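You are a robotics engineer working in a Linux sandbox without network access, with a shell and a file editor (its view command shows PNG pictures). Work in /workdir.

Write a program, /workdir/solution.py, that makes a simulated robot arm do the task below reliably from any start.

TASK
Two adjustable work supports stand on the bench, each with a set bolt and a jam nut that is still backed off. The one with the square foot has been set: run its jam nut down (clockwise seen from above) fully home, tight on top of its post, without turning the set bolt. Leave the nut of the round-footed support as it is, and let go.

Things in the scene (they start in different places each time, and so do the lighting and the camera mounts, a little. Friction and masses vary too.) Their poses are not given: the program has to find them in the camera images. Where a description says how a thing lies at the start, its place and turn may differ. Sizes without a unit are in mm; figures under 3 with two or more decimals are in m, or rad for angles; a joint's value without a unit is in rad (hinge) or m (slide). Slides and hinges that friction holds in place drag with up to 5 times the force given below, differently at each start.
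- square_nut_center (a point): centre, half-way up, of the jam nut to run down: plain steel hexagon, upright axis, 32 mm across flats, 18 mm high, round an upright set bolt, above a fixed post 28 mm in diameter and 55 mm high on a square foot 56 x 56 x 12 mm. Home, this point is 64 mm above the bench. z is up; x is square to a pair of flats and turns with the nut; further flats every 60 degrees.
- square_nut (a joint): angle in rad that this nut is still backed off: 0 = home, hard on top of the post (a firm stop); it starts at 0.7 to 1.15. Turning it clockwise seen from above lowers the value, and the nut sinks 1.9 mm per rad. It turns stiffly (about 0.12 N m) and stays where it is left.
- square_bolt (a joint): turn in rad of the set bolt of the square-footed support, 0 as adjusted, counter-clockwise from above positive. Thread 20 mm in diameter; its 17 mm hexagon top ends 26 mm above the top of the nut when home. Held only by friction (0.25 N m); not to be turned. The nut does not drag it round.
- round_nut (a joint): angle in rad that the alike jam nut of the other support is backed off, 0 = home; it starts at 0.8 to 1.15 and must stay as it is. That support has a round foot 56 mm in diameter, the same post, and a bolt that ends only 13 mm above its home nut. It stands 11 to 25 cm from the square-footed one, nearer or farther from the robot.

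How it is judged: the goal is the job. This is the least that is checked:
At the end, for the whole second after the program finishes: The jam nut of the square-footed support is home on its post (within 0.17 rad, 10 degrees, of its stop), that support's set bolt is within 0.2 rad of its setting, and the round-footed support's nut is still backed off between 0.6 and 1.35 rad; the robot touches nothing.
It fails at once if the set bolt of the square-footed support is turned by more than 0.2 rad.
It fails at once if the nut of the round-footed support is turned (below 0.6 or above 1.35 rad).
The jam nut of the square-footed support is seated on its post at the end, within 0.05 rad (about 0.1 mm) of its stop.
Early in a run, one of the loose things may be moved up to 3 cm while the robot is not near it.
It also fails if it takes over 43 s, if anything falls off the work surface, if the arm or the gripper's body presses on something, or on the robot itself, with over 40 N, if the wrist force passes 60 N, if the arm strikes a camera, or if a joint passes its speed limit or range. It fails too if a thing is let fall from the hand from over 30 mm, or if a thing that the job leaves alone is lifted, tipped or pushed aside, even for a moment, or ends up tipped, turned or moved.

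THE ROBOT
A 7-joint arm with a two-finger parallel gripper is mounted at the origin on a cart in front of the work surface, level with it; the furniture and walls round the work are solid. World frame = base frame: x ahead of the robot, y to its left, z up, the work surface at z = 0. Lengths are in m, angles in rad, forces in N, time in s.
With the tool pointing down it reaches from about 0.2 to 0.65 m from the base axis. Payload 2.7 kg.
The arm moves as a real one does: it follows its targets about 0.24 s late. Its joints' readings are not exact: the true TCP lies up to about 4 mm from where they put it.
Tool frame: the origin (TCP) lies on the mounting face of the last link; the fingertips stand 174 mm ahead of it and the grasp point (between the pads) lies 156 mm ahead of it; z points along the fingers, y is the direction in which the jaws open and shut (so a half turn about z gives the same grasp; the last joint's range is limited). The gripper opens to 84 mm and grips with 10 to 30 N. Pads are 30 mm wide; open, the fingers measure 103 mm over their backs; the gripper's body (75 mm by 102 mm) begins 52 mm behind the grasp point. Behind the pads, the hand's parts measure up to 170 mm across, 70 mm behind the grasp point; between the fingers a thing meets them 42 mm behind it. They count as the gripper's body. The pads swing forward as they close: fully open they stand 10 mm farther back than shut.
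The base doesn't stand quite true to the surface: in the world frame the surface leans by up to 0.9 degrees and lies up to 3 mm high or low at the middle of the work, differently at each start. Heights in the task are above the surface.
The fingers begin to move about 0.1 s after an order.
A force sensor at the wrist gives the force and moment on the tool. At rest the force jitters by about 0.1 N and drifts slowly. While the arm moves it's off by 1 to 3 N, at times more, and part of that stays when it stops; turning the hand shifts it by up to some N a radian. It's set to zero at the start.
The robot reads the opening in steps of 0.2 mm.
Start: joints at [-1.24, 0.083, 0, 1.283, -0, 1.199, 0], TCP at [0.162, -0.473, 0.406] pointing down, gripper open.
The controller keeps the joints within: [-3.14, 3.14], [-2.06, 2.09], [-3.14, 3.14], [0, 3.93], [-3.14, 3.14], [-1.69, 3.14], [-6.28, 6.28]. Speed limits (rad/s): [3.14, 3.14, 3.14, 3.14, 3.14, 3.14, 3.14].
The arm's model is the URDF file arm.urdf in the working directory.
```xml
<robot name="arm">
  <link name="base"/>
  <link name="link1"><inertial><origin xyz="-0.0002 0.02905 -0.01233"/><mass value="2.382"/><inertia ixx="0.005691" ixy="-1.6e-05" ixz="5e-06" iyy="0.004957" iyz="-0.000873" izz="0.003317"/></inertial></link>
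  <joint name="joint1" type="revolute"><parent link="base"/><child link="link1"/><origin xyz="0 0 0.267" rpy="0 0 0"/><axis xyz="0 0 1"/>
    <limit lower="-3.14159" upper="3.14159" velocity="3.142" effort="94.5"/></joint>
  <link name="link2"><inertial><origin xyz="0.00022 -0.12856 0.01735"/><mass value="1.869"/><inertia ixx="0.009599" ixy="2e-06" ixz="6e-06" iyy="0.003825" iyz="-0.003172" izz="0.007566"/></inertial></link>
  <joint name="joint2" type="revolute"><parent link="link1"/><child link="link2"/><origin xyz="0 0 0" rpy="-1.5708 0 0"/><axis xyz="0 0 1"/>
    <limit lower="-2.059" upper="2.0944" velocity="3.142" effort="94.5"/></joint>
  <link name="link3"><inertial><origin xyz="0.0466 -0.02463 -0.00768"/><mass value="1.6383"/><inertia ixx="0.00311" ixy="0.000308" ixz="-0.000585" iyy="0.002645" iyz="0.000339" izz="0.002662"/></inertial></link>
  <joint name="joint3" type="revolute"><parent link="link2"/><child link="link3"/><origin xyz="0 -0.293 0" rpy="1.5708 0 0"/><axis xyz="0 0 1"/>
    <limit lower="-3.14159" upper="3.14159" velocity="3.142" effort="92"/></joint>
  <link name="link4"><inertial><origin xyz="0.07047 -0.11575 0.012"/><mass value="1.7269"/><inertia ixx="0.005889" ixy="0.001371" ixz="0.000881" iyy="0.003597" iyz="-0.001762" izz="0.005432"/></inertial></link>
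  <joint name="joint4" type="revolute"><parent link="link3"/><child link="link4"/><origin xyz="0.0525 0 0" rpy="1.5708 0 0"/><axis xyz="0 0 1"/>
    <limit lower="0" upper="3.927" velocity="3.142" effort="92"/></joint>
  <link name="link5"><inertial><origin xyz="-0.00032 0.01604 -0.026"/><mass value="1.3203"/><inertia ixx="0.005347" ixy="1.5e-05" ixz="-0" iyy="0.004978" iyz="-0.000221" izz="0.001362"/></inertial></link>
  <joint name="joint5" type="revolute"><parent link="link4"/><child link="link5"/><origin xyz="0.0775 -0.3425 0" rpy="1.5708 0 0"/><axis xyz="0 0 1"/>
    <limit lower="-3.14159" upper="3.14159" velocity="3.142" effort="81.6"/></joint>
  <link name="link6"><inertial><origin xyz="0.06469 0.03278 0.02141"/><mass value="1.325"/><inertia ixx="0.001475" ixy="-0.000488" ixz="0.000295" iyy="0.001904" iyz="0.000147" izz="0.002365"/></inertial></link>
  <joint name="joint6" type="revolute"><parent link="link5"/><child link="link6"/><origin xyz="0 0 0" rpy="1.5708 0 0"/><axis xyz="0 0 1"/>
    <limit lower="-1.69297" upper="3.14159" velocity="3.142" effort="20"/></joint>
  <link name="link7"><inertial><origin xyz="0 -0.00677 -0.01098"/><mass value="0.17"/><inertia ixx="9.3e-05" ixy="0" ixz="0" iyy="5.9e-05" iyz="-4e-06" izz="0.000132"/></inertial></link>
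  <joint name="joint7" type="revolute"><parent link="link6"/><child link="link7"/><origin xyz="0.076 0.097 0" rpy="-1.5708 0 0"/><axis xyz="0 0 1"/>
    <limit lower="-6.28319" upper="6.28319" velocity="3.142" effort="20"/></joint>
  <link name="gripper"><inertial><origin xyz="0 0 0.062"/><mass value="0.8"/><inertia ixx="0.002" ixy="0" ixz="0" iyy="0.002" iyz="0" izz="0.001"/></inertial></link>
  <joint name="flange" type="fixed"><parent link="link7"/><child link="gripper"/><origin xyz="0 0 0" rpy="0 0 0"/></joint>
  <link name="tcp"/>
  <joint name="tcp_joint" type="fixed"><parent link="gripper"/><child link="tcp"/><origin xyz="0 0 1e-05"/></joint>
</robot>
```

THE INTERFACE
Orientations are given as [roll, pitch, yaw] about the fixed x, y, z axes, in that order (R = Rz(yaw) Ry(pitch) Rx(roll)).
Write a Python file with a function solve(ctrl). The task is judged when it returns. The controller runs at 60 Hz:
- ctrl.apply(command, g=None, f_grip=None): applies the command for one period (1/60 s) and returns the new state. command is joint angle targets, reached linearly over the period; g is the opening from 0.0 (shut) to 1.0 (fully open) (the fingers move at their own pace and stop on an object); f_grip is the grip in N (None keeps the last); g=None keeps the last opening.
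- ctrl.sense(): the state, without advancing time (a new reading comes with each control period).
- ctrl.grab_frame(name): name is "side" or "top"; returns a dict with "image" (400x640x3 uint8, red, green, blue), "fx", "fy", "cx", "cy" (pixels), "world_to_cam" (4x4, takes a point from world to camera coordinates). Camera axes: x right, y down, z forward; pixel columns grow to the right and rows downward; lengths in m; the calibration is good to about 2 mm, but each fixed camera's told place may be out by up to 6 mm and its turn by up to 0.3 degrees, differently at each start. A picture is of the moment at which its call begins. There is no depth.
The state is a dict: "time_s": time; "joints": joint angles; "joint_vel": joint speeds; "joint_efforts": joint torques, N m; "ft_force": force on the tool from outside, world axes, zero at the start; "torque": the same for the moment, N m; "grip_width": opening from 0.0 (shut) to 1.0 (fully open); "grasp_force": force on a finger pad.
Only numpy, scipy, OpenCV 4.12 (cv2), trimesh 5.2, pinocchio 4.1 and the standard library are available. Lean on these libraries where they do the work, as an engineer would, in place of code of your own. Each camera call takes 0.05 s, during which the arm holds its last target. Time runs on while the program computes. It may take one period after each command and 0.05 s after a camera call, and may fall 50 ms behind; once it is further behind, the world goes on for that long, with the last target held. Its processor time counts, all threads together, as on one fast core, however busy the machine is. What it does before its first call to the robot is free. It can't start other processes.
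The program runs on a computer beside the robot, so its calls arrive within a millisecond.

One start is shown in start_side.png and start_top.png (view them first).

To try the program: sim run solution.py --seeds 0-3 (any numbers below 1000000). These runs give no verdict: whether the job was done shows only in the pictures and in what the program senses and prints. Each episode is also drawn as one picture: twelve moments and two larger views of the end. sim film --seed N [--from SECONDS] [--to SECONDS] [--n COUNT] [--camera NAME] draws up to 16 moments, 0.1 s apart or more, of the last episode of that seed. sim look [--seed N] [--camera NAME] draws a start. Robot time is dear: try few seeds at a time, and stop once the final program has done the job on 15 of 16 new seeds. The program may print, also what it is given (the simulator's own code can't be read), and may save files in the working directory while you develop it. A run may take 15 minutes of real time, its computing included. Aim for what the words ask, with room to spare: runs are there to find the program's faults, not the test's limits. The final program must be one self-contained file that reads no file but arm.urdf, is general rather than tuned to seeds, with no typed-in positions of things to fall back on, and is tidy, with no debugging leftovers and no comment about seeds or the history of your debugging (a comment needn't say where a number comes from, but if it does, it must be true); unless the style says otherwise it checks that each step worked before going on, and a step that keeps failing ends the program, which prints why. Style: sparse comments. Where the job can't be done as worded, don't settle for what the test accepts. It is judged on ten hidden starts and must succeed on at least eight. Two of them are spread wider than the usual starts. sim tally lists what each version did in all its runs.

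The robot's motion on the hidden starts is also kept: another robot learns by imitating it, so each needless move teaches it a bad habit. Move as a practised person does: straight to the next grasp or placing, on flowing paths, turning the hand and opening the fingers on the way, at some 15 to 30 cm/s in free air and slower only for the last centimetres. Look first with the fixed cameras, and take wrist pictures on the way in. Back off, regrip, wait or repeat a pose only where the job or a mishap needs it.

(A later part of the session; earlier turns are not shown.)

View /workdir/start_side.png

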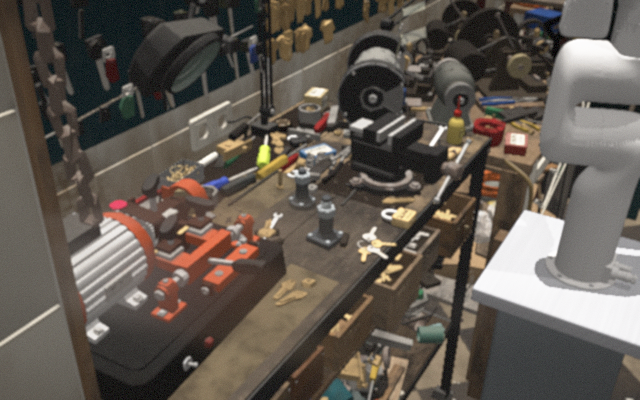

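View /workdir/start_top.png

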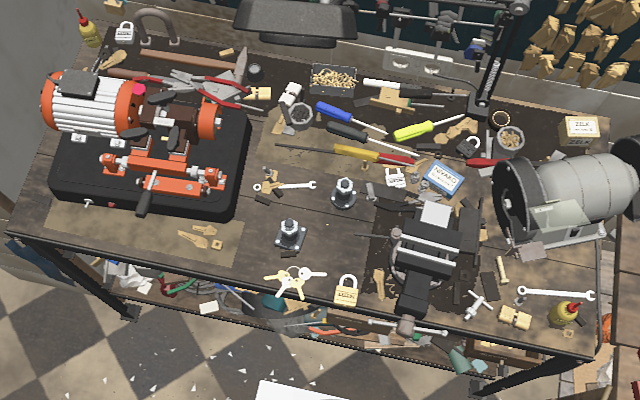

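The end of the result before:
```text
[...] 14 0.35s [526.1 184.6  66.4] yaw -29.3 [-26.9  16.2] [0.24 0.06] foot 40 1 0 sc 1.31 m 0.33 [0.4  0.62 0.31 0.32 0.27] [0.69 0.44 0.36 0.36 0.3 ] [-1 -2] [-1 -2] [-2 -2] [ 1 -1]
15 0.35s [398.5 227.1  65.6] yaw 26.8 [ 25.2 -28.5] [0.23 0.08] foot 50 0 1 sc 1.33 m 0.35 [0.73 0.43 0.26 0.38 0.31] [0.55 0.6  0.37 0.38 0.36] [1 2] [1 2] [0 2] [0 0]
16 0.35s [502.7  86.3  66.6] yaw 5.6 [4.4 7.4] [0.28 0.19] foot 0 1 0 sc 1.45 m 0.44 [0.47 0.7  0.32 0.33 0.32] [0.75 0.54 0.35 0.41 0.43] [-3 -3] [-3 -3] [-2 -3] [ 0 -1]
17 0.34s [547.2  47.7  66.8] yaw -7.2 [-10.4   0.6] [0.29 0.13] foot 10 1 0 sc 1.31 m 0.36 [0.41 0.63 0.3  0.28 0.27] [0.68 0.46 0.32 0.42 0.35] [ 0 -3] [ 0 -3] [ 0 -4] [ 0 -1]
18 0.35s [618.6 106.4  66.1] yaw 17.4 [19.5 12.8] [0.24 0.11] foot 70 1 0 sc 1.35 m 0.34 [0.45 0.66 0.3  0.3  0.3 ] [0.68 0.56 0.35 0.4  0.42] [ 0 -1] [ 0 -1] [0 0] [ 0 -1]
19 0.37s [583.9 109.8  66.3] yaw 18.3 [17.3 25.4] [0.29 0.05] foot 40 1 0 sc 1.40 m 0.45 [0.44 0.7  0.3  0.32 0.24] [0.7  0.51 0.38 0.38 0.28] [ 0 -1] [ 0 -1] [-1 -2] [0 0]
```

```bash
cd /workdir; cat > scan.py <<'E'
import pickle,numpy as np,sys
from multiprocessing import Pool
src=open('vis.py').read()
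F=[pickle.load(open(f"data/s{s}.pkl","rb"))[0] for s in range(20)]
def go(rep):
    s=src
    for a,b in rep:
        assert a in s,a
        s=s.replace(a,b)
    g={};exec(s,g);o=[]
    for f in F:
        c,y=g["locate_nut"]([g["View"](f[n],n) for n in("top","side")]);I=g["INFO"];D=g["DBG"]
        o.append((I[1][I[3]].scores.max(),I[2][I[4]].scores.max(),I[6],abs(D[0]),abs(D[1]),abs(np.degrees(np.angle(D[0]/D[1]))/6)))
    o=np.array(o);return f"{rep} {o.mean(0).round(3)} s1 {o[1,:3].round(2)}"
R=[[]]+[[("top - 0.009",f"top - {v}")] for v in(.006,.0075,.011)]+[[("0.0175",str(v))] for v in(.016,.019)]+[[("0.029 if",f"{v} if")] for v in(.027,.028,.030)]+[[("else 0.022",f"else {v}")] for v in(.021,.023)]+[[("8, 0.008,",f"8, {v},")] for v in(.007,.009)]+[[("0.012, 0.014",f"0.012, {v}")] for v in(.013,.016)]+[[("CONTRAST, 0.15",f"CONTRAST, {v}")] for v in(.05,.5)]+[[("0.06 * float",f"{v} * float")] for v in(.03,.12)]+[[("0.65, 0.35, 0.1, -0.08",v)] for v in("0.65,0.3,0.05,-0.05","0.65,0.45,0.1,-0.08","0.65,0.25,0.1,-0.08")]+[[("high, top - 0.009","high, top - 0.012")],[("NUT_Z + 0.009","NUT_Z + 0.008")],[("NUT_Z - 0.009","NUT_Z - 0.008")],[("0.056, 0, 0.012","0.056, 0, 0.010"),("0.012, 0.0","0.010, 0.0")]]
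with Pool(4) as p:print("\n".join(p.map(go,R)))
E
OPENBLAS_NUM_THREADS=1 python scan.py
```

View /workdir/pics/z.png

```text
[] [0.663 0.679 0.378 0.286 0.1   8.862] s1 [0.37 0.65 0.08]
[('top - 0.009', 'top - 0.006')] [0.645 0.67  0.355 0.281 0.107 8.063] s1 [0.34 0.65 0.05]
[('top - 0.009', 'top - 0.0075')] [0.656 0.676 0.368 0.286 0.107 8.172] s1 [0.36 0.65 0.06]
[('top - 0.009', 'top - 0.011')] [0.665 0.679 0.383 0.269 0.085 9.976] s1 [0.38 0.65 0.09]
[('0.0175', '0.016')] [0.654 0.685 0.378 0.315 0.107 8.033] s1 [0.36 0.66 0.09]
[('0.0175', '0.019')] [0.662 0.664 0.366 0.228 0.088 9.475] s1 [0.37 0.64 0.08]
[('0.029 if', '0.027 if')] [0.635 0.679 0.314 0.283 0.1   8.879] s1 [0.36 0.65 0.07]
[('0.029 if', '0.028 if')] [0.652 0.679 0.351 0.283 0.1   8.843] s1 [0.37 0.65 0.08]
[('0.029 if', '0.03 if')] [0.664 0.679 0.391 0.288 0.1   8.931] s1 [0.33 0.65 0.05]
[('else 0.022', 'else 0.021')] [0.663 0.661 0.375 0.286 0.1   8.862] s1 [0.37 0.64 0.08]
[('else 0.022', 'else 0.023')] [0.663 0.689 0.379 0.286 0.1   8.862] s1 [0.37 0.66 0.08]
[('8, 0.008,', '8, 0.007,')] [0.662 0.679 0.372 0.288 0.1   8.911] s1 [0.37 0.65 0.08]
[('8, 0.008,', '8, 0.009,')] [0.663 0.678 0.381 0.286 0.101 8.931] s1 [0.37 0.65 0.09]
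[('0.012, 0.014', '0.012, 0.013')] [0.658 0.677 0.371 0.283 0.1   8.867] s1 [0.33 0.65 0.03]
[('0.012, 0.014', '0.012, 0.016')] [0.664 0.676 0.381 0.29  0.101 8.858] s1 [0.38 0.65 0.1 ]
[('CONTRAST, 0.15', 'CONTRAST, 0.05')] [0.612 0.625 0.349 0.286 0.1   8.782] s1 [0.32 0.6  0.07]
[('CONTRAST, 0.15', 'CONTRAST, 0.5')] [0.69  0.712 0.394 0.286 0.1   8.865] s1 [0.4  0.68 0.09]
[('0.06 * float', '0.03 * float')] [0.693 0.707 0.394 0.285 0.1   8.805] s1 [0.38 0.68 0.09]
[('0.06 * float', '0.12 * float')] [0.602 0.62  0.346 0.286 0.1   8.869] s1 [0.34 0.59 0.07]
[('0.65, 0.35, 0.1, -0.08', '0.65,0.3,0.05,-0.05')] [0.684 0.7   0.389 0.287 0.102 8.636] s1 [0.41 0.67 0.09]
[('0.65, 0.35, 0.1, -0.08', '0.65,0.45,0.1,-0.08')] [0.657 0.672 0.383 0.272 0.094 8.689] s1 [0.36 0.64 0.08]
[('0.65, 0.35, 0.1, -0.08', '0.65,0.25,0.1,-0.08')] [0.668 0.686 0.374 0.296 0.102 8.247] s1 [0.37 0.67 0.08]
[('high, top - 0.009', 'high, top - 0.012')] [0.664 0.684 0.378 0.311 0.105 6.594] s1 [0.37 0.66 0.09]
[('NUT_Z + 0.009', 'NUT_Z + 0.008')] [0.669 0.684 0.385 0.3   0.116 7.017] s1 [0.38 0.65 0.08]
[('NUT_Z - 0.009', 'NUT_Z - 0.008')] [0.668 0.685 0.382 0.299 0.111 7.871] s1 [0.37 0.66 0.09]
[('0.056, 0, 0.012', '0.056, 0, 0.010'), ('0.012, 0.0', '0.010, 0.0')] [0.662 0.671 0.377 0.285 0.1   8.896] s1 [0.37 0.64 0.08]
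```

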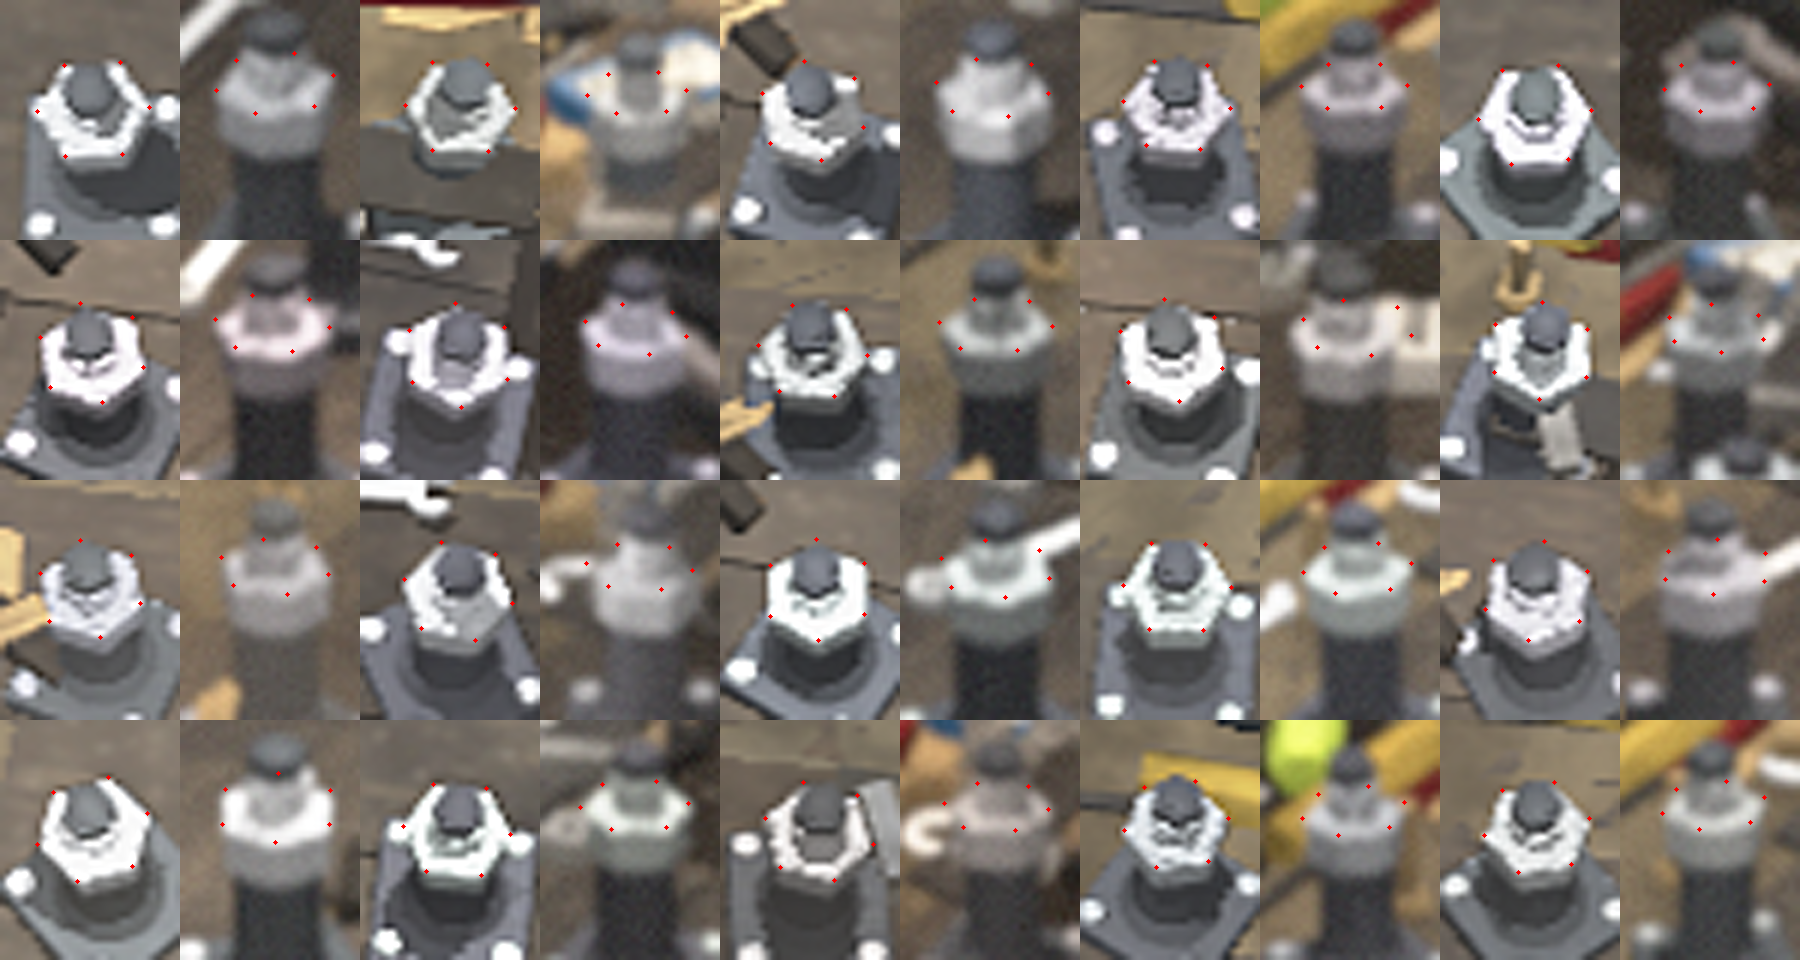

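```bash
cd /workdir; python - <<'E'
s=open('vis.py').read()
for a,b in [("high, top - 0.009","high, top - 0.011"),("0.0175, top - 0.009","0.0165, top - 0.010"),("0.029 if","0.0297 if"),("else 0.022","else 0.023"),("0.012, 0.014","0.012, 0.015"),("CONTRAST, 0.15)","CONTRAST, 0.3) * np.where(upper, 1, 0.4).astype(np.float32)"),("0.06 * float","0.04 * float"),("0.65, 0.35, 0.1, -0.08","0.65, 0.3, 0.05, -0.06"),("NUT_Z - 0.009, NUT_Z + 0.009","NUT_Z - 0.008, NUT_Z + 0.008"),
("        template = edges(","        upper = self.outline(base + prism(12, 0.044, 0.052, 0.1), corner, cover.shape)  # clutter may hide a foot\n        template = edges("),
('''        nut = self.project(base + prism(16, 0.046, NUT_Z - 0.011, NUT_Z + 0.011)) + shift - corner
        near = cv2.fillConvexPoly(np.zeros(image.shape, np.uint8), cv2.convexHull(np.int32(np.rint(nut))), 1) > 0
''','''        near = self.outline(base + prism(16, 0.046, NUT_Z - 0.011, NUT_Z + 0.011), corner - shift, cover.shape)
'''),
("    def render(",'''    def outline(self, vertices, corner, shape):
        hull = cv2.convexHull(np.rint(self.project(vertices) - corner).astype(np.int32))
        return cv2.fillConvexPoly(np.zeros(shape[:2], np.uint8), hull, 1) > 0

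    def render('''),("count=5","count=6")]:
    assert a in s,a
    s=s.replace(a,b)
open('vis.py','w').write(s)
E
OPENBLAS_NUM_THREADS=1 python tv.py 0 20
python - <<'E'
import pinocchio as pin,numpy as np
m=pin.buildModelFromUrdf('arm.urdf');d=m.createData();pin.framesForwardKinematics(m,d,np.array([-1.24, 0.083, 0, 1.283, -0, 1.199, 0]));print(d.oMf[m.getFrameId('tcp')])
# heights of tall things, by triangulation
import pickle,cv2,vis
f=pickle.load(open('data/s0.pkl','rb'))[0]
cv2.imwrite('pics/z.png',np.vstack([cv2.resize(f[n]['image'][...,::-1],None,fx=2,fy=2) for n in f]))
E
```

View /workdir/pics/z.png

```text
0 0.38s [431.9 220.4  65.1] yaw 12.8 [12.3 13.6] [0.38 0.24] foot 10 1 0 sc 1.59 m 0.41 [0.54 0.78 0.42 0.36 0.37 0.39] [0.81 0.63 0.42 0.35 0.48 0.48] [3 5] [3 5] [1 5] [-1  0]
1 0.38s [581.5 -12.6  66.7] yaw 6.0 [ 4.8 21.8] [0.31 0.04] foot 20 1 0 sc 1.25 m 0.18 [0.47 0.52 0.41 0.29 0.38 0.35] [0.73 0.5  0.46 0.42 0.39 0.38] [ 0 -1] [ 0 -1] [ 1 -2] [ 1 -1]
2 0.39s [494.1 191.9  65.2] yaw -13.0 [-11.  -21.3] [0.38 0.1 ] foot 80 1 0 sc 1.50 m 0.35 [0.56 0.74 0.35 0.36 0.39 0.36] [0.77 0.56 0.41 0.34 0.37 0.41] [-1  3] [-1  3] [-2  2] [0 0]
3 0.40s [587.  120.9  66.2] yaw 3.9 [3.4 4.9] [0.34 0.16] foot 20 1 0 sc 1.55 m 0.38 [0.55 0.75 0.4  0.35 0.5  0.38] [0.8  0.61 0.46 0.38 0.43 0.53] [-1 -1] [-1 -1] [-2 -1] [0 0]
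4 0.38s [432.9  59.4  65.8] yaw 10.6 [ 8.8 16.4] [0.37 0.13] foot 40 1 0 sc 1.57 m 0.43 [0.49 0.78 0.39 0.34 0.42 0.49] [0.8  0.65 0.4  0.39 0.45 0.44] [-3  0] [-3  0] [-3  0] [0 0]
5 0.38s [470.2 184.1  65.9] yaw -13.7 [-13.3 -14.9] [0.31 0.1 ] foot 70 1 0 sc 1.50 m 0.33 [0.55 0.75 0.4  0.46 0.38 0.44] [0.76 0.62 0.45 0.5  0.41 0.49] [-1  0] [-1  0] [-2  1] [0 0]
6 0.37s [466.   15.   66.3] yaw -17.1 [-19.  -11.6] [0.41 0.15] foot 0 1 0 sc 1.67 m 0.44 [0.59 0.82 0.38 0.39 0.48 0.44] [0.85 0.64 0.46 0.55 0.5  0.49] [ 0 -1] [ 0 -1] [ 0 -1] [0 0]
7 0.41s [556.9 190.1  66.1] yaw -2.3 [-3.4 -0.5] [0.28 0.19] foot 10 1 0 sc 1.48 m 0.40 [0.5  0.7  0.36 0.36 0.36 0.48] [0.79 0.59 0.39 0.4  0.38 0.47] [ 0 -1] [ 0 -1] [-1 -1] [1 0]
8 0.42s [469.7 135.8  67.1] yaw -16.9 [-16.6 -18.4] [0.36 0.05] foot 80 0 1 sc 1.34 m 0.27 [0.75 0.46 0.39 0.46 0.35 0.34] [0.61 0.58 0.47 0.47 0.36 0.41] [ 2 -3] [ 2 -3] [ 2 -2] [0 0]
9 0.38s [585.1  39.4  64. ] yaw -21.1 [-20.5 -27.8] [0.33 0.03] foot 80 1 0 sc 1.41 m 0.34 [0.55 0.59 0.41 0.4  0.37 0.41] [0.82 0.53 0.46 0.52 0.4  0.49] [0 7] [0 7] [-1  7] [0 0]
10 0.41s [540.2 197.4  65.3] yaw -14.2 [-14.5 -13.7] [0.31 0.19] foot 70 1 0 sc 1.55 m 0.43 [0.5  0.76 0.38 0.32 0.35 0.46] [0.79 0.62 0.44 0.41 0.36 0.47] [-1  2] [-1  2] [-3  2] [0 0]
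11 0.39s [536.9  70.3  65.8] yaw -4.1 [ -2.4 -13.6] [0.32 0.06] foot 30 1 0 sc 1.46 m 0.44 [0.46 0.75 0.35 0.37 0.34 0.41] [0.72 0.57 0.44 0.36 0.35 0.36] [-9 -2] [-9 -2] [-9 -2] [ 0 -1]
12 0.39s [483.6 176.   66. ] yaw -18.1 [-18.9 -16. ] [0.32 0.12] foot 70 1 0 sc 1.60 m 0.43 [0.53 0.78 0.4  0.39 0.46 0.37] [0.82 0.64 0.45 0.43 0.49 0.4 ] [0 0] [0 0] [-1  0] [0 1]
13 0.36s [570.  119.9  66. ] yaw 10.8 [10.3 12. ] [0.37 0.16] foot 10 1 0 sc 1.61 m 0.42 [0.55 0.77 0.41 0.42 0.39 0.38] [0.85 0.64 0.43 0.53 0.4  0.53] [4 1] [4 1] [5 0] [0 0]
14 0.41s [526.2 184.6  66.4] yaw -27.5 [-25.9  25.1] [0.31 0.08] foot 40 1 0 sc 1.48 m 0.39 [0.53 0.69 0.36 0.35 0.39 0.36] [0.79 0.56 0.43 0.32 0.38 0.36] [-2 -2] [-2 -2] [-2 -1] [ 1 -1]
15 0.39s [398.5 227.1  65.6] yaw 27.0 [26.2 28.1] [0.31 0.2 ] foot 50 0 1 sc 1.51 m 0.34 [0.79 0.5  0.31 0.27 0.37 0.31] [0.67 0.72 0.43 0.38 0.38 0.38] [1 2] [1 2] [0 2] [0 0]
16 0.41s [502.7  86.1  66.6] yaw 6.4 [5.1 8.6] [0.33 0.2 ] foot 0 1 0 sc 1.58 m 0.40 [0.53 0.74 0.4  0.39 0.42 0.35] [0.84 0.62 0.44 0.41 0.52 0.35] [-3 -3] [-3 -3] [-2 -3] [ 0 -1]
17 0.39s [547.2  47.6  66.8] yaw -6.6 [-10.2   3.5] [0.28 0.12] foot 10 1 0 sc 1.49 m 0.32 [0.5  0.68 0.38 0.36 0.34 0.41] [0.81 0.59 0.44 0.46 0.36 0.5 ] [ 0 -3] [ 0 -3] [ 0 -4] [0 0]
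18 0.39s [618.8 106.6  66.1] yaw 18.7 [19.9 16.1] [0.29 0.13] foot 70 1 0 sc 1.54 m 0.37 [0.51 0.75 0.38 0.35 0.39 0.35] [0.79 0.66 0.45 0.36 0.48 0.34] [-1  0] [-1  0] [0 0] [ 0 -1]
19 0.41s [583.8 109.8  66.4] yaw 18.6 [17.7 22.8] [0.35 0.08] foot 40 1 0 sc 1.55 m 0.40 [0.51 0.76 0.4  0.38 0.39 0.45] [0.79 0.65 0.47 0.37 0.47 0.47] [ 0 -1] [ 0 -1] [-1 -2] [0 0]
  R =
    0.324802    -0.945782  0.000327296
   -0.945782    -0.324802 -0.000944925
       0.001 -2.63674e-06    -0.999999
  p =  0.162405 -0.472904   0.40583
```

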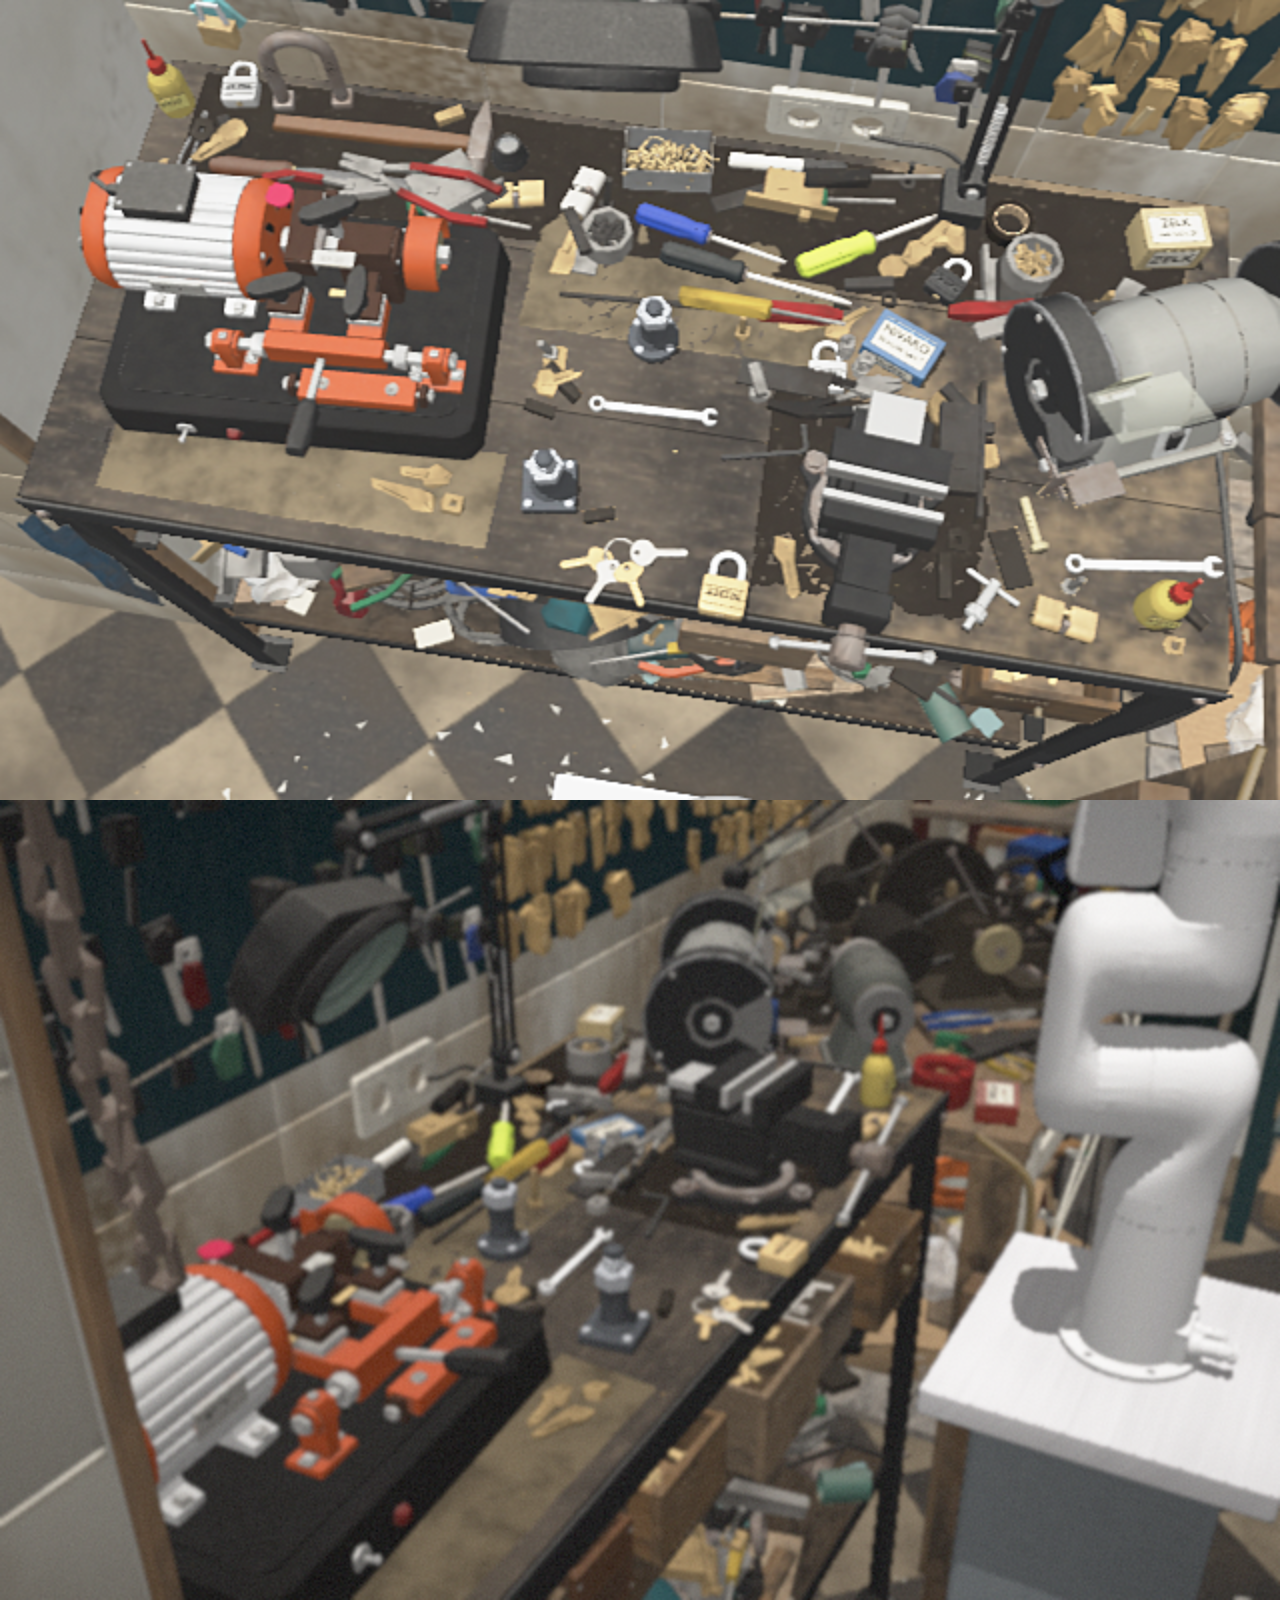

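```bash
cd /workdir; python - <<'E'
import pickle,cv2,vis,numpy as np
f=pickle.load(open('data/s0.pkl','rb'))[0];a,b=[vis.View(f[n],n) for n in("top","side")]
for n,p,q in[("vice jaw",(832,457),(718,290)),("anvil",(872,395),(670,278)),("lamp",(525,75),(310,205)),("lamp2",(720,68),(415,105)),("cutter",(440,230),(380,425))]:
    X=cv2.triangulatePoints(a.P,b.P,np.array(p)/2,np.array(q)/2).ravel();print(n,(X[:3]/X[3]).round(3))
E
cat > mot.py <<'E'


# ---------------------------------------------------------------- motion

DT = 1 / 60
GRASP_AHEAD = 0.156
MAX_OPENING = 0.084
CLEAR_OPENING = 0.062
MODEL = pin.buildModelFromUrdf("arm.urdf")


class Arm:
    """Drives the hand, pointing down, by the pose [x, y, z, yaw] of its grasp point."""

    def __init__(self, ctrl):
        self.ctrl, self.data, self.tcp = ctrl, MODEL.createData(), MODEL.getFrameId("tcp")
        self.state = ctrl.sense()
        self.q = np.array(self.state["joints"])
        self.target = self.pose()
        self.readings, self.zero = deque(maxlen=6), np.zeros(6)

    def pose(self):
        pin.framesForwardKinematics(MODEL, self.data, np.asarray(self.state["joints"]))
        tool = self.data.oMf[self.tcp]
        return np.append(tool.act(np.array([0, 0, GRASP_AHEAD])), np.arctan2(tool.rotation[1, 0], tool.rotation[0, 0]))

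    def step(self, target, opening=None, grip=None):
        self.target = np.array(target)
        rotation, position = pin.rpy.rpyToMatrix(np.pi, 0, target[3]), self.target[:3] + [0, 0, GRASP_AHEAD]
        for _ in range(3):
            J = pin.computeFrameJacobian(MODEL, self.data, self.q, self.tcp, pin.LOCAL_WORLD_ALIGNED)
            tool = pin.updateFramePlacement(MODEL, self.data, self.tcp)
            error = np.append(position - tool.translation, pin.log3(rotation @ tool.rotation.T))
            self.q = self.q + J.T @ np.linalg.solve(J @ J.T + 1e-5 * np.eye(6), error)
        if np.linalg.norm(error) > 0.002:
            raise Failure("the nut is out of reach")
        self.state = self.ctrl.apply(self.q, None if opening is None else opening / MAX_OPENING, grip)
        self.readings.append(np.append(self.state["ft_force"], self.state["torque"]))

    def tare(self):
        self.zero = np.mean(self.readings, axis=0)

    def wrench(self):
        return np.mean(list(self.readings)[-2:], axis=0) - self.zero

    def opening(self):
        return self.state["grip_width"] * MAX_OPENING


def timed(path, limit, acceleration=0.6):
    """Poses along the path, one per period, from rest to rest within the speed limit of each point."""
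    ds = np.linalg.norm(np.diff(path[:, :3], axis=0), axis=1)
    s = np.append(0, np.cumsum(ds))
    limit = np.concatenate([[0], np.broadcast_to(limit, s.shape)[1:-1], [0]])
    speed = np.sqrt((limit ** 2 + 2 * acceleration * np.abs(s[:, None] - s)).min(1))
    t = np.append(0, np.cumsum(2 * ds / (speed[1:] + speed[:-1])))
    return CubicSpline(t, path, bc_type="clamped")(np.linspace(0, t[-1], int(t[-1] / DT) + 2)[1:])


def approach(arm, grasp):
    """Level over the things on the bench, then in a curve down over the bolt."""
    start = arm.target
    corner = np.array([*grasp[:2], start[2], grasp[3]])
    back = np.append(start[:3] - corner[:3], 0)
    entry, leave = corner + 0.1 * back / np.linalg.norm(back), corner - [0, 0, 0.1, 0]
    level = np.linspace(start, entry, 100, endpoint=False)
    level[:, 3] = start[3] + (grasp[3] - start[3]) * np.sin(np.linspace(0, np.pi / 2, 100)) ** 2
    bend = BPoly(np.array([entry, corner, leave])[:, None], [0, 1])(np.linspace(0, 1, 40, endpoint=False))
    path = np.vstack([level, bend, np.linspace(leave, grasp, 40)])
    for target in timed(path, np.interp(path[:, 2] - grasp[2], [0.03, 0.15], [0.06, 0.28])):
        arm.step(target, CLEAR_OPENING)
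E
cat > exp.py <<'E'

def solve(ctrl):
    c,y=locate_nut([View(ctrl.grab_frame(n),n) for n in("top","side")])
    arm=Arm(ctrl)
    yaw=y+np.pi/2; yaw+=SIXTH*np.round((-SIXTH-yaw)/SIXTH)
    g=np.append(c+[0,0,.003],yaw); print(g)
    approach(arm,g)
    for _ in range(40): arm.step(g)
    arm.tare()
    def give():
        f=arm.wrench()[:3]; return np.append(np.clip(f*2e-4,-.01,.01),0)*DT
    for k in range(150): arm.step(arm.target+give(),max(0.02,CLEAR_OPENING-k*DT*.03),10 if k<110 else 30)
    for k in range(240):
        arm.step(arm.target+give()-np.array([0,0,LEAD,1])*DT*min(.4,k*.02))
        if arm.wrench()[5]>1.0 or np.linalg.norm(arm.wrench()[:3])>35:break
    for k in range(30): arm.step(arm.target+give())
    for k in range(40): arm.step(arm.target,CLEAR_OPENING)
E
cat > logw.py <<'E'

_solve,_step,LOG=solve,Arm.step,[]
def _s(self,*a,**k):
    _step(self,*a,**k); LOG.append(np.r_[self.state["time_s"],self.target,self.pose(),self.readings[-1]-self.zero,self.opening(),self.state["grasp_force"],self.q])
Arm.step=_s
def solve(ctrl):
    try:_solve(ctrl)
    finally:
        tag=int(abs(LOG[-1][1])*1e9); np.save(f"data/log_{tag}.npy",LOG); print("tag",tag)
E
cat > run.sh <<'E'
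sim run dev.py --seeds $1 | awk '/^seed/{s=$2;sub(":","",s)} /^ *tag/{system("mv data/log_"$2".npy data/l"s".npy");next} {print}'
E
cat > pl.py <<'E'
import numpy as np,sys
L=np.load(f"data/l{sys.argv[1]}.npy");t0=float(sys.argv[2]);st=int(sys.argv[3])
k=np.argmax(L[:,3]<L[:,3].min()+.008);o=L[k,1:5].copy();o[2]=0
for r in L[L[:,0]>t0][::st]:
    print("%5.2f | cmd %6.1f %6.1f %5.1f %6.0f | act %6.1f %6.1f %5.1f %6.0f | F %5.1f %5.1f %5.1f | M %5.2f %5.2f %5.2f | w %4.1f g %4.1f"%(r[0],*(r[1:5]-o)*1e3,*(r[5:9]-o)*1e3,*r[9:15],r[15]*1e3,r[16]))
E
sed -i 's/import BPoly/import BPoly, CubicSpline/' vis.py
cat vis.py mot.py exp.py logw.py > dev.py; bash run.sh 0; python pl.py 0 3.5 5
```

```text
vice jaw [ 0.463 -0.057  0.131]
anvil [ 0.538 -0.09   0.115]
lamp [0.723 0.272 0.296]
lamp2 [0.729 0.096 0.339]
cutter [0.618 0.349 0.14 ]
seed 0: ran (13.65 s, 0.33 s of it while the program computed)
  peaks (forces smoothed over 0.04 s; joint_speed as a share of its limit): {'wrist_N': 6.06, 'joint_speed': 0.66}
  printed:
    [ 0.43191666  0.22037169  0.0681042  -1.34724464]
seed 0 drawn, picture: /workdir/pics/film_21_0.png
1 run
 3.52 | cmd   -0.4   -1.0 169.3      0 | act   -8.1  -25.1 213.0      3 | F   0.6   1.0  -0.4 | M  0.05 -0.01 -0.00 | w 62.0 g  0.0
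 3.60 | cmd   -0.0   -0.1 154.6      0 | act   -4.4  -13.2 199.6      4 | F  -0.4   0.8  -0.6 | M  0.04 -0.01 -0.00 | w 62.0 g  0.0
 3.68 | cmd   -0.0   -0.0 142.0      0 | act   -2.2   -5.9 184.3      4 | F   0.2   0.5   0.3 | M  0.03 -0.00  0.01 | w 62.0 g  0.0
 3.77 | cmd    0.0    0.0 131.1      0 | act   -1.0   -2.2 168.9      3 | F   0.2   0.1   0.1 | M  0.02 -0.00 -0.00 | w 62.0 g  0.0
 3.85 | cmd   -0.0   -0.0 121.8      0 | act   -0.5   -0.6 154.7      2 | F   0.5   0.1  -0.0 | M  0.01  0.01 -0.00 | w 62.0 g  0.0
 3.93 | cmd   -0.0   -0.0 113.8      0 | act   -0.2    0.1 142.2      2 | F  -0.4   0.5  -1.0 | M  0.01  0.01  0.01 | w 62.0 g  0.0
 4.02 | cmd    0.0    0.0 107.0      0 | act   -0.1    0.3 131.3      1 | F  -0.4   0.7   0.1 | M  0.02  0.00  0.00 | w 62.0 g  0.0
 4.10 | cmd    0.0    0.0 101.1      0 | act   -0.1    0.3 121.9      1 | F   0.2  -0.3  -0.2 | M  0.01 -0.01  0.01 | w 62.0 g  0.0
 4.18 | cmd    0.0    0.0  96.0      0 | act   -0.0    0.3 113.9      1 | F   0.2  -0.6  -0.3 | M  0.01  0.00  0.00 | w 62.0 g  0.0
 4.27 | cmd    0.0    0.0  91.0      0 | act   -0.0    0.2 107.0      0 | F   0.3  -0.3   0.1 | M  0.01 -0.01  0.00 | w 62.0 g  0.0
 4.35 | cmd    0.0    0.0  86.0      0 | act   -0.0    0.2 101.0      0 | F   0.0  -0.3  -0.4 | M  0.00  0.01 -0.00 | w 62.0 g  0.0
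 4.43 | cmd    0.0    0.0  81.0      0 | act    0.0    0.1  95.5      0 | F  -0.3   0.3  -0.0 | M  0.01 -0.01 -0.00 | w 62.0 g  0.0
 4.52 | cmd    0.0    0.0  76.0      0 | act    0.1    0.2  90.3      0 | F   0.0   0.1  -0.3 | M  0.01  0.00 -0.00 | w 62.0 g  0.0
 4.60 | cmd    0.0    0.0  71.0      0 | act    0.0    0.1  85.1      0 | F   0.3   0.4   0.0 | M  0.01  0.00  0.00 | w 62.0 g  0.0
 4.68 | cmd    0.0    0.0  68.2      0 | act    0.1    0.1  80.1      0 | F  -0.4  -0.6   0.5 | M  0.00 -0.00 -0.00 | w 62.0 g  0.0
 4.77 | cmd    0.0    0.0  68.1      0 | act   -0.0    0.1  75.3      0 | F  -0.4  -0.4  -0.2 | M  0.01 -0.00  0.00 | w 62.0 g  0.0
 4.85 | cmd    0.0    0.0  68.1      0 | act   -0.1    0.1  71.8      0 | F   0.1  -0.3  -0.4 | M  0.01  0.00  0.01 | w 62.0 g  0.0
 4.93 | cmd    0.0    0.0  68.1      0 | act   -0.1    0.0  69.9     -0 | F   0.2   0.4  -0.1 | M  0.01 -0.00  0.00 | w 62.0 g  0.0
 5.02 | cmd    0.0    0.0  68.1      0 | act   -0.1   -0.0  68.9     -0 | F  -0.1  -0.1  -0.0 | M  0.00 -0.00 -0.00 | w 62.0 g  0.0
 5.10 | cmd    0.0    0.0  68.1      0 | act   -0.0   -0.1  68.5     -0 | F  -0.1   0.1  -0.2 | M  0.01 -0.00 -0.01 | w 62.0 g  0.0
 5.18 | cmd    0.0    0.0  68.1      0 | act   -0.0   -0.0  68.3     -0 | F   0.1   0.2  -0.2 | M  0.02  0.00  0.00 | w 62.0 g  0.0
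 5.27 | cmd    0.0    0.0  68.1      0 | act   -0.0   -0.0  68.2     -0 | F   0.1  -0.1   0.1 | M  0.01  0.00  0.00 | w 62.0 g  0.0
 5.35 | cmd    0.0    0.0  68.1      0 | act   -0.0   -0.0  68.1     -0 | F   0.1   0.3   0.4 | M  0.00 -0.01  0.01 | w 62.0 g  0.0
 5.43 | cmd    0.0    0.0  68.1      0 | act   -0.0   -0.0  68.1      0 | F  -0.1   0.2  -0.2 | M  0.00  0.01  0.00 | w 62.0 g  0.0
 5.52 | cmd   -0.0    0.0  68.1      0 | act    0.0    0.0  68.1      0 | F  -0.3  -0.2  -0.0 | M -0.00 -0.01  0.00 | w 61.2 g  0.0
 5.60 | cmd   -0.0   -0.0  68.1      0 | act   -0.0   -0.0  68.1      0 | F  -0.2  -0.4  -0.3 | M  0.00 -0.01  0.00 | w 58.7 g  0.0
 5.68 | cmd   -0.0   -0.0  68.1      0 | act    0.0    0.0  68.1     -0 | F   0.1  -0.0   0.1 | M -0.01  0.00  0.00 | w 56.3 g  0.0
 5.77 | cmd   -0.0   -0.0  68.1      0 | act   -0.0   -0.0  68.1     -0 | F  -0.1  -0.0  -0.3 | M -0.00 -0.00 -0.00 | w 53.7 g  0.0
 5.85 | cmd   -0.0   -0.0  68.1      0 | act   -0.0   -0.0  68.1     -0 | F  -0.1  -0.1  -0.1 | M -0.00  0.00 -0.00 | w 51.2 g  0.0
 5.93 | cmd   -0.0   -0.0  68.1      0 | act   -0.0   -0.0  68.1      0 | F  -0.0   0.3  -0.3 | M  0.00  0.01  0.00 | w 48.7 g  0.0
 6.02 | cmd   -0.0   -0.0  68.1      0 | act   -0.0   -0.0  68.1      0 | F  -0.2   0.1  -0.1 | M  0.00  0.00 -0.00 | w 46.3 g  0.0
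 6.10 | cmd   -0.0   -0.0  68.1      0 | act   -0.0   -0.0  68.1     -0 | F  -0.1   0.2   0.1 | M  0.00 -0.00  0.00 | w 43.7 g  0.0
 6.18 | cmd   -0.0   -0.0  68.1      0 | act   -0.0    0.0  68.1     -0 | F  -0.2  -0.1  -0.0 | M -0.00 -0.00  0.00 | w 41.2 g  0.0
 6.27 | cmd   -0.0   -0.0  68.1      0 | act   -0.0    0.0  68.1      0 | F  -0.1  -0.3  -0.1 | M -0.00 -0.01 -0.01 | w 38.8 g  0.0
 6.35 | cmd   -0.0   -0.0  68.1      0 | act   -0.0   -0.0  68.1     -0 | F  -0.0   0.1   0.1 | M  0.00  0.00 -0.00 | w 36.3 g  0.0
 6.43 | cmd   -0.0   -0.0  68.1      0 | act   -0.0   -0.0  68.1     -0 | F  -0.6  -0.2   0.3 | M -0.02  0.06  0.00 | w 33.7 g  0.1
 6.52 | cmd   -0.1   -0.0  68.1      0 | act   -0.4    0.0  68.0      0 | F  -3.8  -1.6   5.1 | M -0.27  0.59  0.03 | w 31.8 g  9.5
 6.60 | cmd   -0.1   -0.0  68.2      0 | act   -0.4    0.0  68.1      0 | F  -3.1  -1.2   3.3 | M -0.17  0.46  0.04 | w 31.8 g  9.7
 6.68 | cmd   -0.2   -0.1  68.2      0 | act   -0.4    0.0  68.1      0 | F  -2.6  -1.1   2.5 | M -0.13  0.38  0.05 | w 31.8 g  9.7
 6.77 | cmd   -0.2   -0.1  68.3      0 | act   -0.5    0.0  68.1      0 | F  -2.3  -0.9   1.8 | M -0.10  0.30  0.04 | w 31.8 g  9.7
 6.85 | cmd   -0.2   -0.1  68.3      0 | act   -0.5   -0.0  68.1      0 | F  -1.7  -0.6   1.1 | M -0.06  0.22  0.04 | w 31.8 g  9.8
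 6.93 | cmd   -0.3   -0.1  68.3      0 | act   -0.5   -0.0  68.1      0 | F  -1.4  -0.3   0.4 | M -0.03  0.13  0.05 | w 31.8 g  9.8
 7.02 | cmd   -0.3   -0.1  68.3      0 | act   -0.5   -0.0  68.1      0 | F  -1.3  -0.2  -0.3 | M  0.00  0.08  0.04 | w 31.8 g  9.9
 7.10 | cmd   -0.3   -0.1  68.3      0 | act   -0.5   -0.0  68.1      0 | F  -1.0   0.1  -0.6 | M  0.03  0.04  0.05 | w 31.8 g  9.9
 7.18 | cmd   -0.3   -0.1  68.3      0 | act   -0.6   -0.1  68.1      0 | F  -1.0   0.1  -0.8 | M  0.05  0.00  0.05 | w 31.8 g  9.9
 7.27 | cmd   -0.4   -0.1  68.3      0 | act   -0.5   -0.0  68.3      0 | F  -1.7  -0.2   0.4 | M -0.01  0.14  0.05 | w 31.2 g 39.7
 7.35 | cmd   -0.4   -0.1  68.3      0 | act   -0.5   -0.0  68.3      0 | F  -1.2  -0.0   0.9 | M -0.01  0.12  0.05 | w 31.2 g 39.8
 7.43 | cmd   -0.4   -0.1  68.3      0 | act   -0.5   -0.0  68.3      0 | F  -1.2  -0.3   0.6 | M  0.00  0.09  0.05 | w 31.2 g 39.8
 7.52 | cmd   -0.4   -0.1  68.3      0 | act   -0.6   -0.0  68.3      0 | F  -1.0  -0.3   0.2 | M  0.01  0.06  0.04 | w 31.2 g 39.7
 7.60 | cmd   -0.4   -0.1  68.3      0 | act   -0.6   -0.0  68.3      0 | F  -1.0  -0.2   0.1 | M  0.02  0.03  0.05 | w 31.2 g 39.6
 7.68 | cmd   -0.5   -0.1  68.3      0 | act   -0.6   -0.0  68.3      0 | F  -0.8  -0.2  -0.1 | M  0.05  0.00  0.05 | w 31.2 g 39.6
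 7.77 | cmd   -0.5   -0.1  68.3      0 | act   -0.6   -0.1  68.3      0 | F  -0.6  -0.1  -0.3 | M  0.06 -0.02  0.04 | w 31.2 g 39.6
 7.85 | cmd   -0.5   -0.1  68.3      0 | act   -0.6   -0.0  68.3      0 | F  -0.6  -0.1  -0.6 | M  0.07 -0.04  0.05 | w 31.2 g 39.6
 7.93 | cmd   -0.5   -0.1  68.3     -2 | act   -0.6   -0.0  68.3      0 | F  -0.3   0.1  -0.6 | M  0.06 -0.04  0.05 | w 31.2 g 39.6
 8.02 | cmd   -0.5   -0.1  68.3    -12 | act   -0.6   -0.0  68.3      0 | F  -0.5  -0.1  -0.3 | M  0.06 -0.06  0.06 | w 31.2 g 39.5
 8.10 | cmd   -0.5   -0.1  68.3    -30 | act   -0.6   -0.0  68.3     -2 | F  -0.2   0.4  -0.3 | M  0.07 -0.06  0.12 | w 31.2 g 39.6
 8.18 | cmd   -0.5   -0.1  68.2    -57 | act   -0.6   -0.0  68.2     -9 | F  -0.3   0.0  -0.5 | M  0.07 -0.06  0.12 | w 31.2 g 39.5
 8.27 | cmd   -0.5   -0.1  68.1    -90 | act   -0.6   -0.0  68.2    -23 | F  -0.2   0.3  -0.6 | M  0.07 -0.08  0.12 | w 31.2 g 39.5
 8.35 | cmd   -0.5   -0.1  68.1   -123 | act   -0.6   -0.0  68.2    -43 | F  -0.3  -0.3  -0.3 | M  0.08 -0.13  0.13 | w 31.2 g 39.5
 8.43 | cmd   -0.5   -0.1  68.0   -157 | act   -0.5   -0.0  68.1    -70 | F  -0.1  -0.1  -0.9 | M  0.10 -0.16  0.13 | w 31.2 g 39.5
 8.52 | cmd   -0.5   -0.1  67.9   -190 | act   -0.5    0.0  68.1    -99 | F   0.4   0.6  -1.4 | M  0.11 -0.22  0.13 | w 31.2 g 39.5
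 8.60 | cmd   -0.5   -0.1  67.8   -223 | act   -0.5   -0.0  68.0   -131 | F   1.0   0.1  -1.8 | M  0.13 -0.27  0.13 | w 31.2 g 39.4
 8.68 | cmd   -0.5   -0.1  67.7   -257 | act   -0.4   -0.0  67.9   -163 | F   1.2   0.2  -2.2 | M  0.14 -0.32  0.14 | w 31.2 g 39.4
 8.77 | cmd   -0.5   -0.1  67.6   -290 | act   -0.3   -0.0  67.9   -196 | F   1.9   0.5  -2.1 | M  0.14 -0.34  0.13 | w 31.2 g 39.3
 8.85 | cmd   -0.4   -0.1  67.5   -323 | act   -0.3   -0.0  67.8   -230 | F   1.3   0.6  -2.1 | M  0.15 -0.35  0.13 | w 31.2 g 39.3
 8.93 | cmd   -0.4   -0.1  67.4   -357 | act   -0.2   -0.0  67.7   -263 | F   0.9   0.4  -1.5 | M  0.13 -0.36  0.13 | w 31.2 g 39.4
 9.02 | cmd   -0.4   -0.1  67.3   -390 | act   -0.2   -0.0  67.7   -296 | F   1.6   0.3  -1.1 | M  0.12 -0.35  0.13 | w 31.2 g 39.4
 9.10 | cmd   -0.4   -0.1  67.3   -423 | act   -0.1   -0.0  67.6   -329 | F   1.5   0.4  -1.3 | M  0.12 -0.35  0.13 | w 31.2 g 39.4
 9.18 | cmd   -0.3   -0.1  67.2   -457 | act   -0.0   -0.0  67.6   -363 | F   1.8   0.2  -1.1 | M  0.12 -0.37  0.13 | w 31.2 g 39.4
 9.27 | cmd   -0.3   -0.1  67.1   -490 | act    0.0   -0.0  67.5   -396 | F   2.4   0.3  -1.0 | M  0.11 -0.38  0.13 | w 31.2 g 39.4
 9.35 | cmd   -0.3   -0.1  67.0   -523 | act    0.1   -0.0  67.4   -430 | F   2.5   0.2  -1.2 | M  0.11 -0.39  0.13 | w 31.2 g 39.5
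 9.43 | cmd   -0.2   -0.1  66.9   -557 | act    0.2   -0.1  67.4   -463 | F   2.3   0.2  -0.7 | M  0.10 -0.39  0.13 | w 31.2 g 39.5
 9.52 | cmd   -0.2   -0.1  66.9   -590 | act    0.2   -0.1  67.3   -496 | F   2.1   0.1  -1.1 | M  0.09 -0.40  0.13 | w 31.2 g 39.5
 9.60 | cmd   -0.2   -0.1  66.8   -623 | act    0.3   -0.1  67.3   -530 | F   2.7  -0.2  -0.2 | M  0.08 -0.39  0.13 | w 31.2 g 39.5
 9.68 | cmd   -0.1   -0.1  66.7   -657 | act    0.4   -0.1  67.2   -563 | F   2.6  -0.2  -0.5 | M  0.07 -0.38  0.13 | w 31.2 g 39.5
 9.77 | cmd   -0.1   -0.1  66.6   -690 | act    0.4   -0.1  67.1   -596 | F   2.1   0.1  -0.4 | M  0.07 -0.39  0.13 | w 31.2 g 39.5
 9.85 | cmd   -0.0   -0.1  66.6   -723 | act    0.5   -0.1  67.1   -630 | F   2.6  -0.1  -0.1 | M  0.07 -0.40  0.14 | w 31.2 g 39.5
 9.93 | cmd    0.0   -0.1  66.5   -757 | act    0.5   -0.2  67.0   -663 | F   2.1   0.1  -0.6 | M  0.05 -0.40  0.13 | w 31.2 g 39.6
10.02 | cmd    0.0   -0.1  66.4   -790 | act    0.6   -0.2  67.0   -697 | F   2.1  -0.0  -0.6 | M  0.05 -0.39  0.14 | w 31.2 g 39.6
10.10 | cmd    0.1   -0.1  66.3   -823 | act    0.7   -0.2  66.9   -730 | F   2.8  -0.3  -0.2 | M  0.05 -0.41  0.13 | w 31.2 g 39.6
10.18 | cmd    0.1   -0.1  66.3   -857 | act    0.7   -0.2  66.8   -763 | F   2.7  -0.1  -0.5 | M  0.04 -0.40  0.14 | w 31.2 g 39.6
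10.27 | cmd    0.2   -0.1  66.2   -890 | act    0.8   -0.2  66.8   -797 | F   2.4  -0.4  -0.4 | M  0.02 -0.40  0.14 | w 31.2 g 39.6
10.35 | cmd    0.2   -0.1  66.1   -923 | act    0.9   -0.3  66.7   -830 | F   2.7  -1.0  -0.3 | M  0.01 -0.39  0.14 | w 31.2 g 39.6
10.43 | cmd    0.3   -0.1  66.1   -957 | act    0.9   -0.3  66.6   -863 | F   2.9  -0.7  -0.0 | M  0.01 -0.39  0.14 | w 31.2 g 39.6
10.52 | cmd    0.3   -0.1  66.0   -990 | act    1.0   -0.3  66.6   -897 | F   2.7  -0.7   0.1 | M  0.00 -0.38  0.13 | w 31.2 g 39.6
10.60 | cmd    0.4   -0.1  65.9  -1023 | act    1.0   -0.4  66.5   -930 | F   3.2  -0.9   0.4 | M -0.01 -0.39  0.14 | w 31.2 g 39.6
10.68 | cmd    0.4   -0.2  65.9  -1057 | act    1.1   -0.4  66.5   -964 | F   3.2  -1.0   0.6 | M -0.03 -0.39  0.13 | w 31.2 g 39.6
10.77 | cmd    0.5   -0.2  65.8  -1090 | act    1.2   -0.5  66.4   -997 | F   2.4  -1.1   0.5 | M -0.02 -0.38  0.13 | w 31.2 g 39.6
10.85 | cmd    0.5   -0.2  65.8  -1123 | act    1.2   -0.5  66.4  -1030 | F   2.6  -1.3  -0.1 | M -0.03 -0.38  0.14 | w 31.2 g 39.6
10.93 | cmd    0.5   -0.2  65.7  -1157 | act    1.3   -0.5  66.3  -1064 | F   3.0  -1.6  -0.2 | M -0.04 -0.38  0.14 | w 31.2 g 39.6
11.02 | cmd    0.6   -0.2  65.7  -1190 | act    1.3   -0.6  66.2  -1097 | F   3.1  -1.4   0.1 | M -0.05 -0.37  0.13 | w 31.2 g 39.6
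11.10 | cmd    0.6   -0.3  65.6  -1223 | act    1.4   -0.6  66.2  -1130 | F   2.8  -2.1   0.4 | M -0.09 -0.36  0.35 | w 31.2 g 39.7
11.18 | cmd    0.7   -0.3  65.5  -1257 | act    1.4   -0.6  66.2  -1162 | F   2.4  -2.5   1.0 | M -0.32 -0.33  1.14 | w 31.2 g 40.3
11.27 | cmd    0.7   -0.3  65.6  -1257 | act    1.5   -0.6  66.1  -1192 | F   2.2  -3.8   2.5 | M -0.53 -0.30  1.87 | w 31.2 g 42.2
11.35 | cmd    0.8   -0.4  65.6  -1257 | act    1.6   -0.5  66.2  -1218 | F   2.5  -4.2   2.2 | M -0.58 -0.36  2.22 | w 31.2 g 47.0
11.43 | cmd    0.8   -0.5  65.6  -1257 | act    1.7   -0.5  66.2  -1233 | F   2.8  -4.1   2.4 | M -0.61 -0.37  2.45 | w 31.2 g 50.2
11.52 | cmd    0.9   -0.5  65.7  -1257 | act    1.8   -0.5  66.2  -1241 | F   3.0  -4.1   2.1 | M -0.57 -0.41  2.51 | w 31.2 g 52.6
11.60 | cmd    0.9   -0.6  65.7  -1257 | act    1.8   -0.5  66.2  -1245 | F   2.9  -4.1   1.9 | M -0.57 -0.42  2.60 | w 31.2 g 53.1
11.68 | cmd    1.0   -0.7  65.7  -1257 | act    1.8   -0.5  66.2  -1246 | F   3.3  -3.9   2.0 | M -0.55 -0.43  2.64 | w 31.2 g 53.3
11.77 | cmd    1.0   -0.7  65.7  -1257 | act    1.8   -0.5  66.2  -1247 | F   3.3  -4.0   1.3 | M -0.53 -0.46  2.65 | w 31.2 g 53.4
11.85 | cmd    1.0   -0.7  65.7  -1257 | act    1.5   -0.7  66.0  -1254 | F  -0.0  -0.8   0.3 | M -0.00 -0.01  0.01 | w 39.6 g  0.0
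11.93 | cmd    1.0   -0.7  65.7  -1257 | act    1.0   -0.7  65.7  -1256 | F   0.6  -0.6   0.0 | M -0.00 -0.01  0.00 | w 52.0 g  0.0
12.02 | cmd    1.0   -0.7  65.7  -1257 | act    1.0   -0.7  65.7  -1257 | F   0.6  -0.4  -0.3 | M  0.01 -0.02 -0.00 | w 61.7 g  0.0
12.10 | cmd    1.0   -0.7  65.7  -1257 | act    1.0   -0.7  65.7  -1257 | F   0.4  -0.6  -0.3 | M  0.00 -0.03  0.00 | w 62.0 g  0.0
12.18 | cmd    1.0   -0.7  65.7  -1257 | act    1.0   -0.7  65.7  -1257 | F   0.4  -0.3  -0.1 | M -0.01 -0.02  0.00 | w 62.0 g  0.0
12.27 | cmd    1.0   -0.7  65.7  -1257 | act    1.0   -0.7  65.7  -1257 | F   0.4  -0.9  -0.1 | M -0.00 -0.02  0.00 | w 62.0 g  0.0
12.35 | cmd    1.0   -0.7  65.7  -1257 | act    1.0   -0.7  65.7  -1257 | F   0.6  -0.5  -0.2 | M  0.00 -0.02 -0.00 | w 62.0 g  0.0
```

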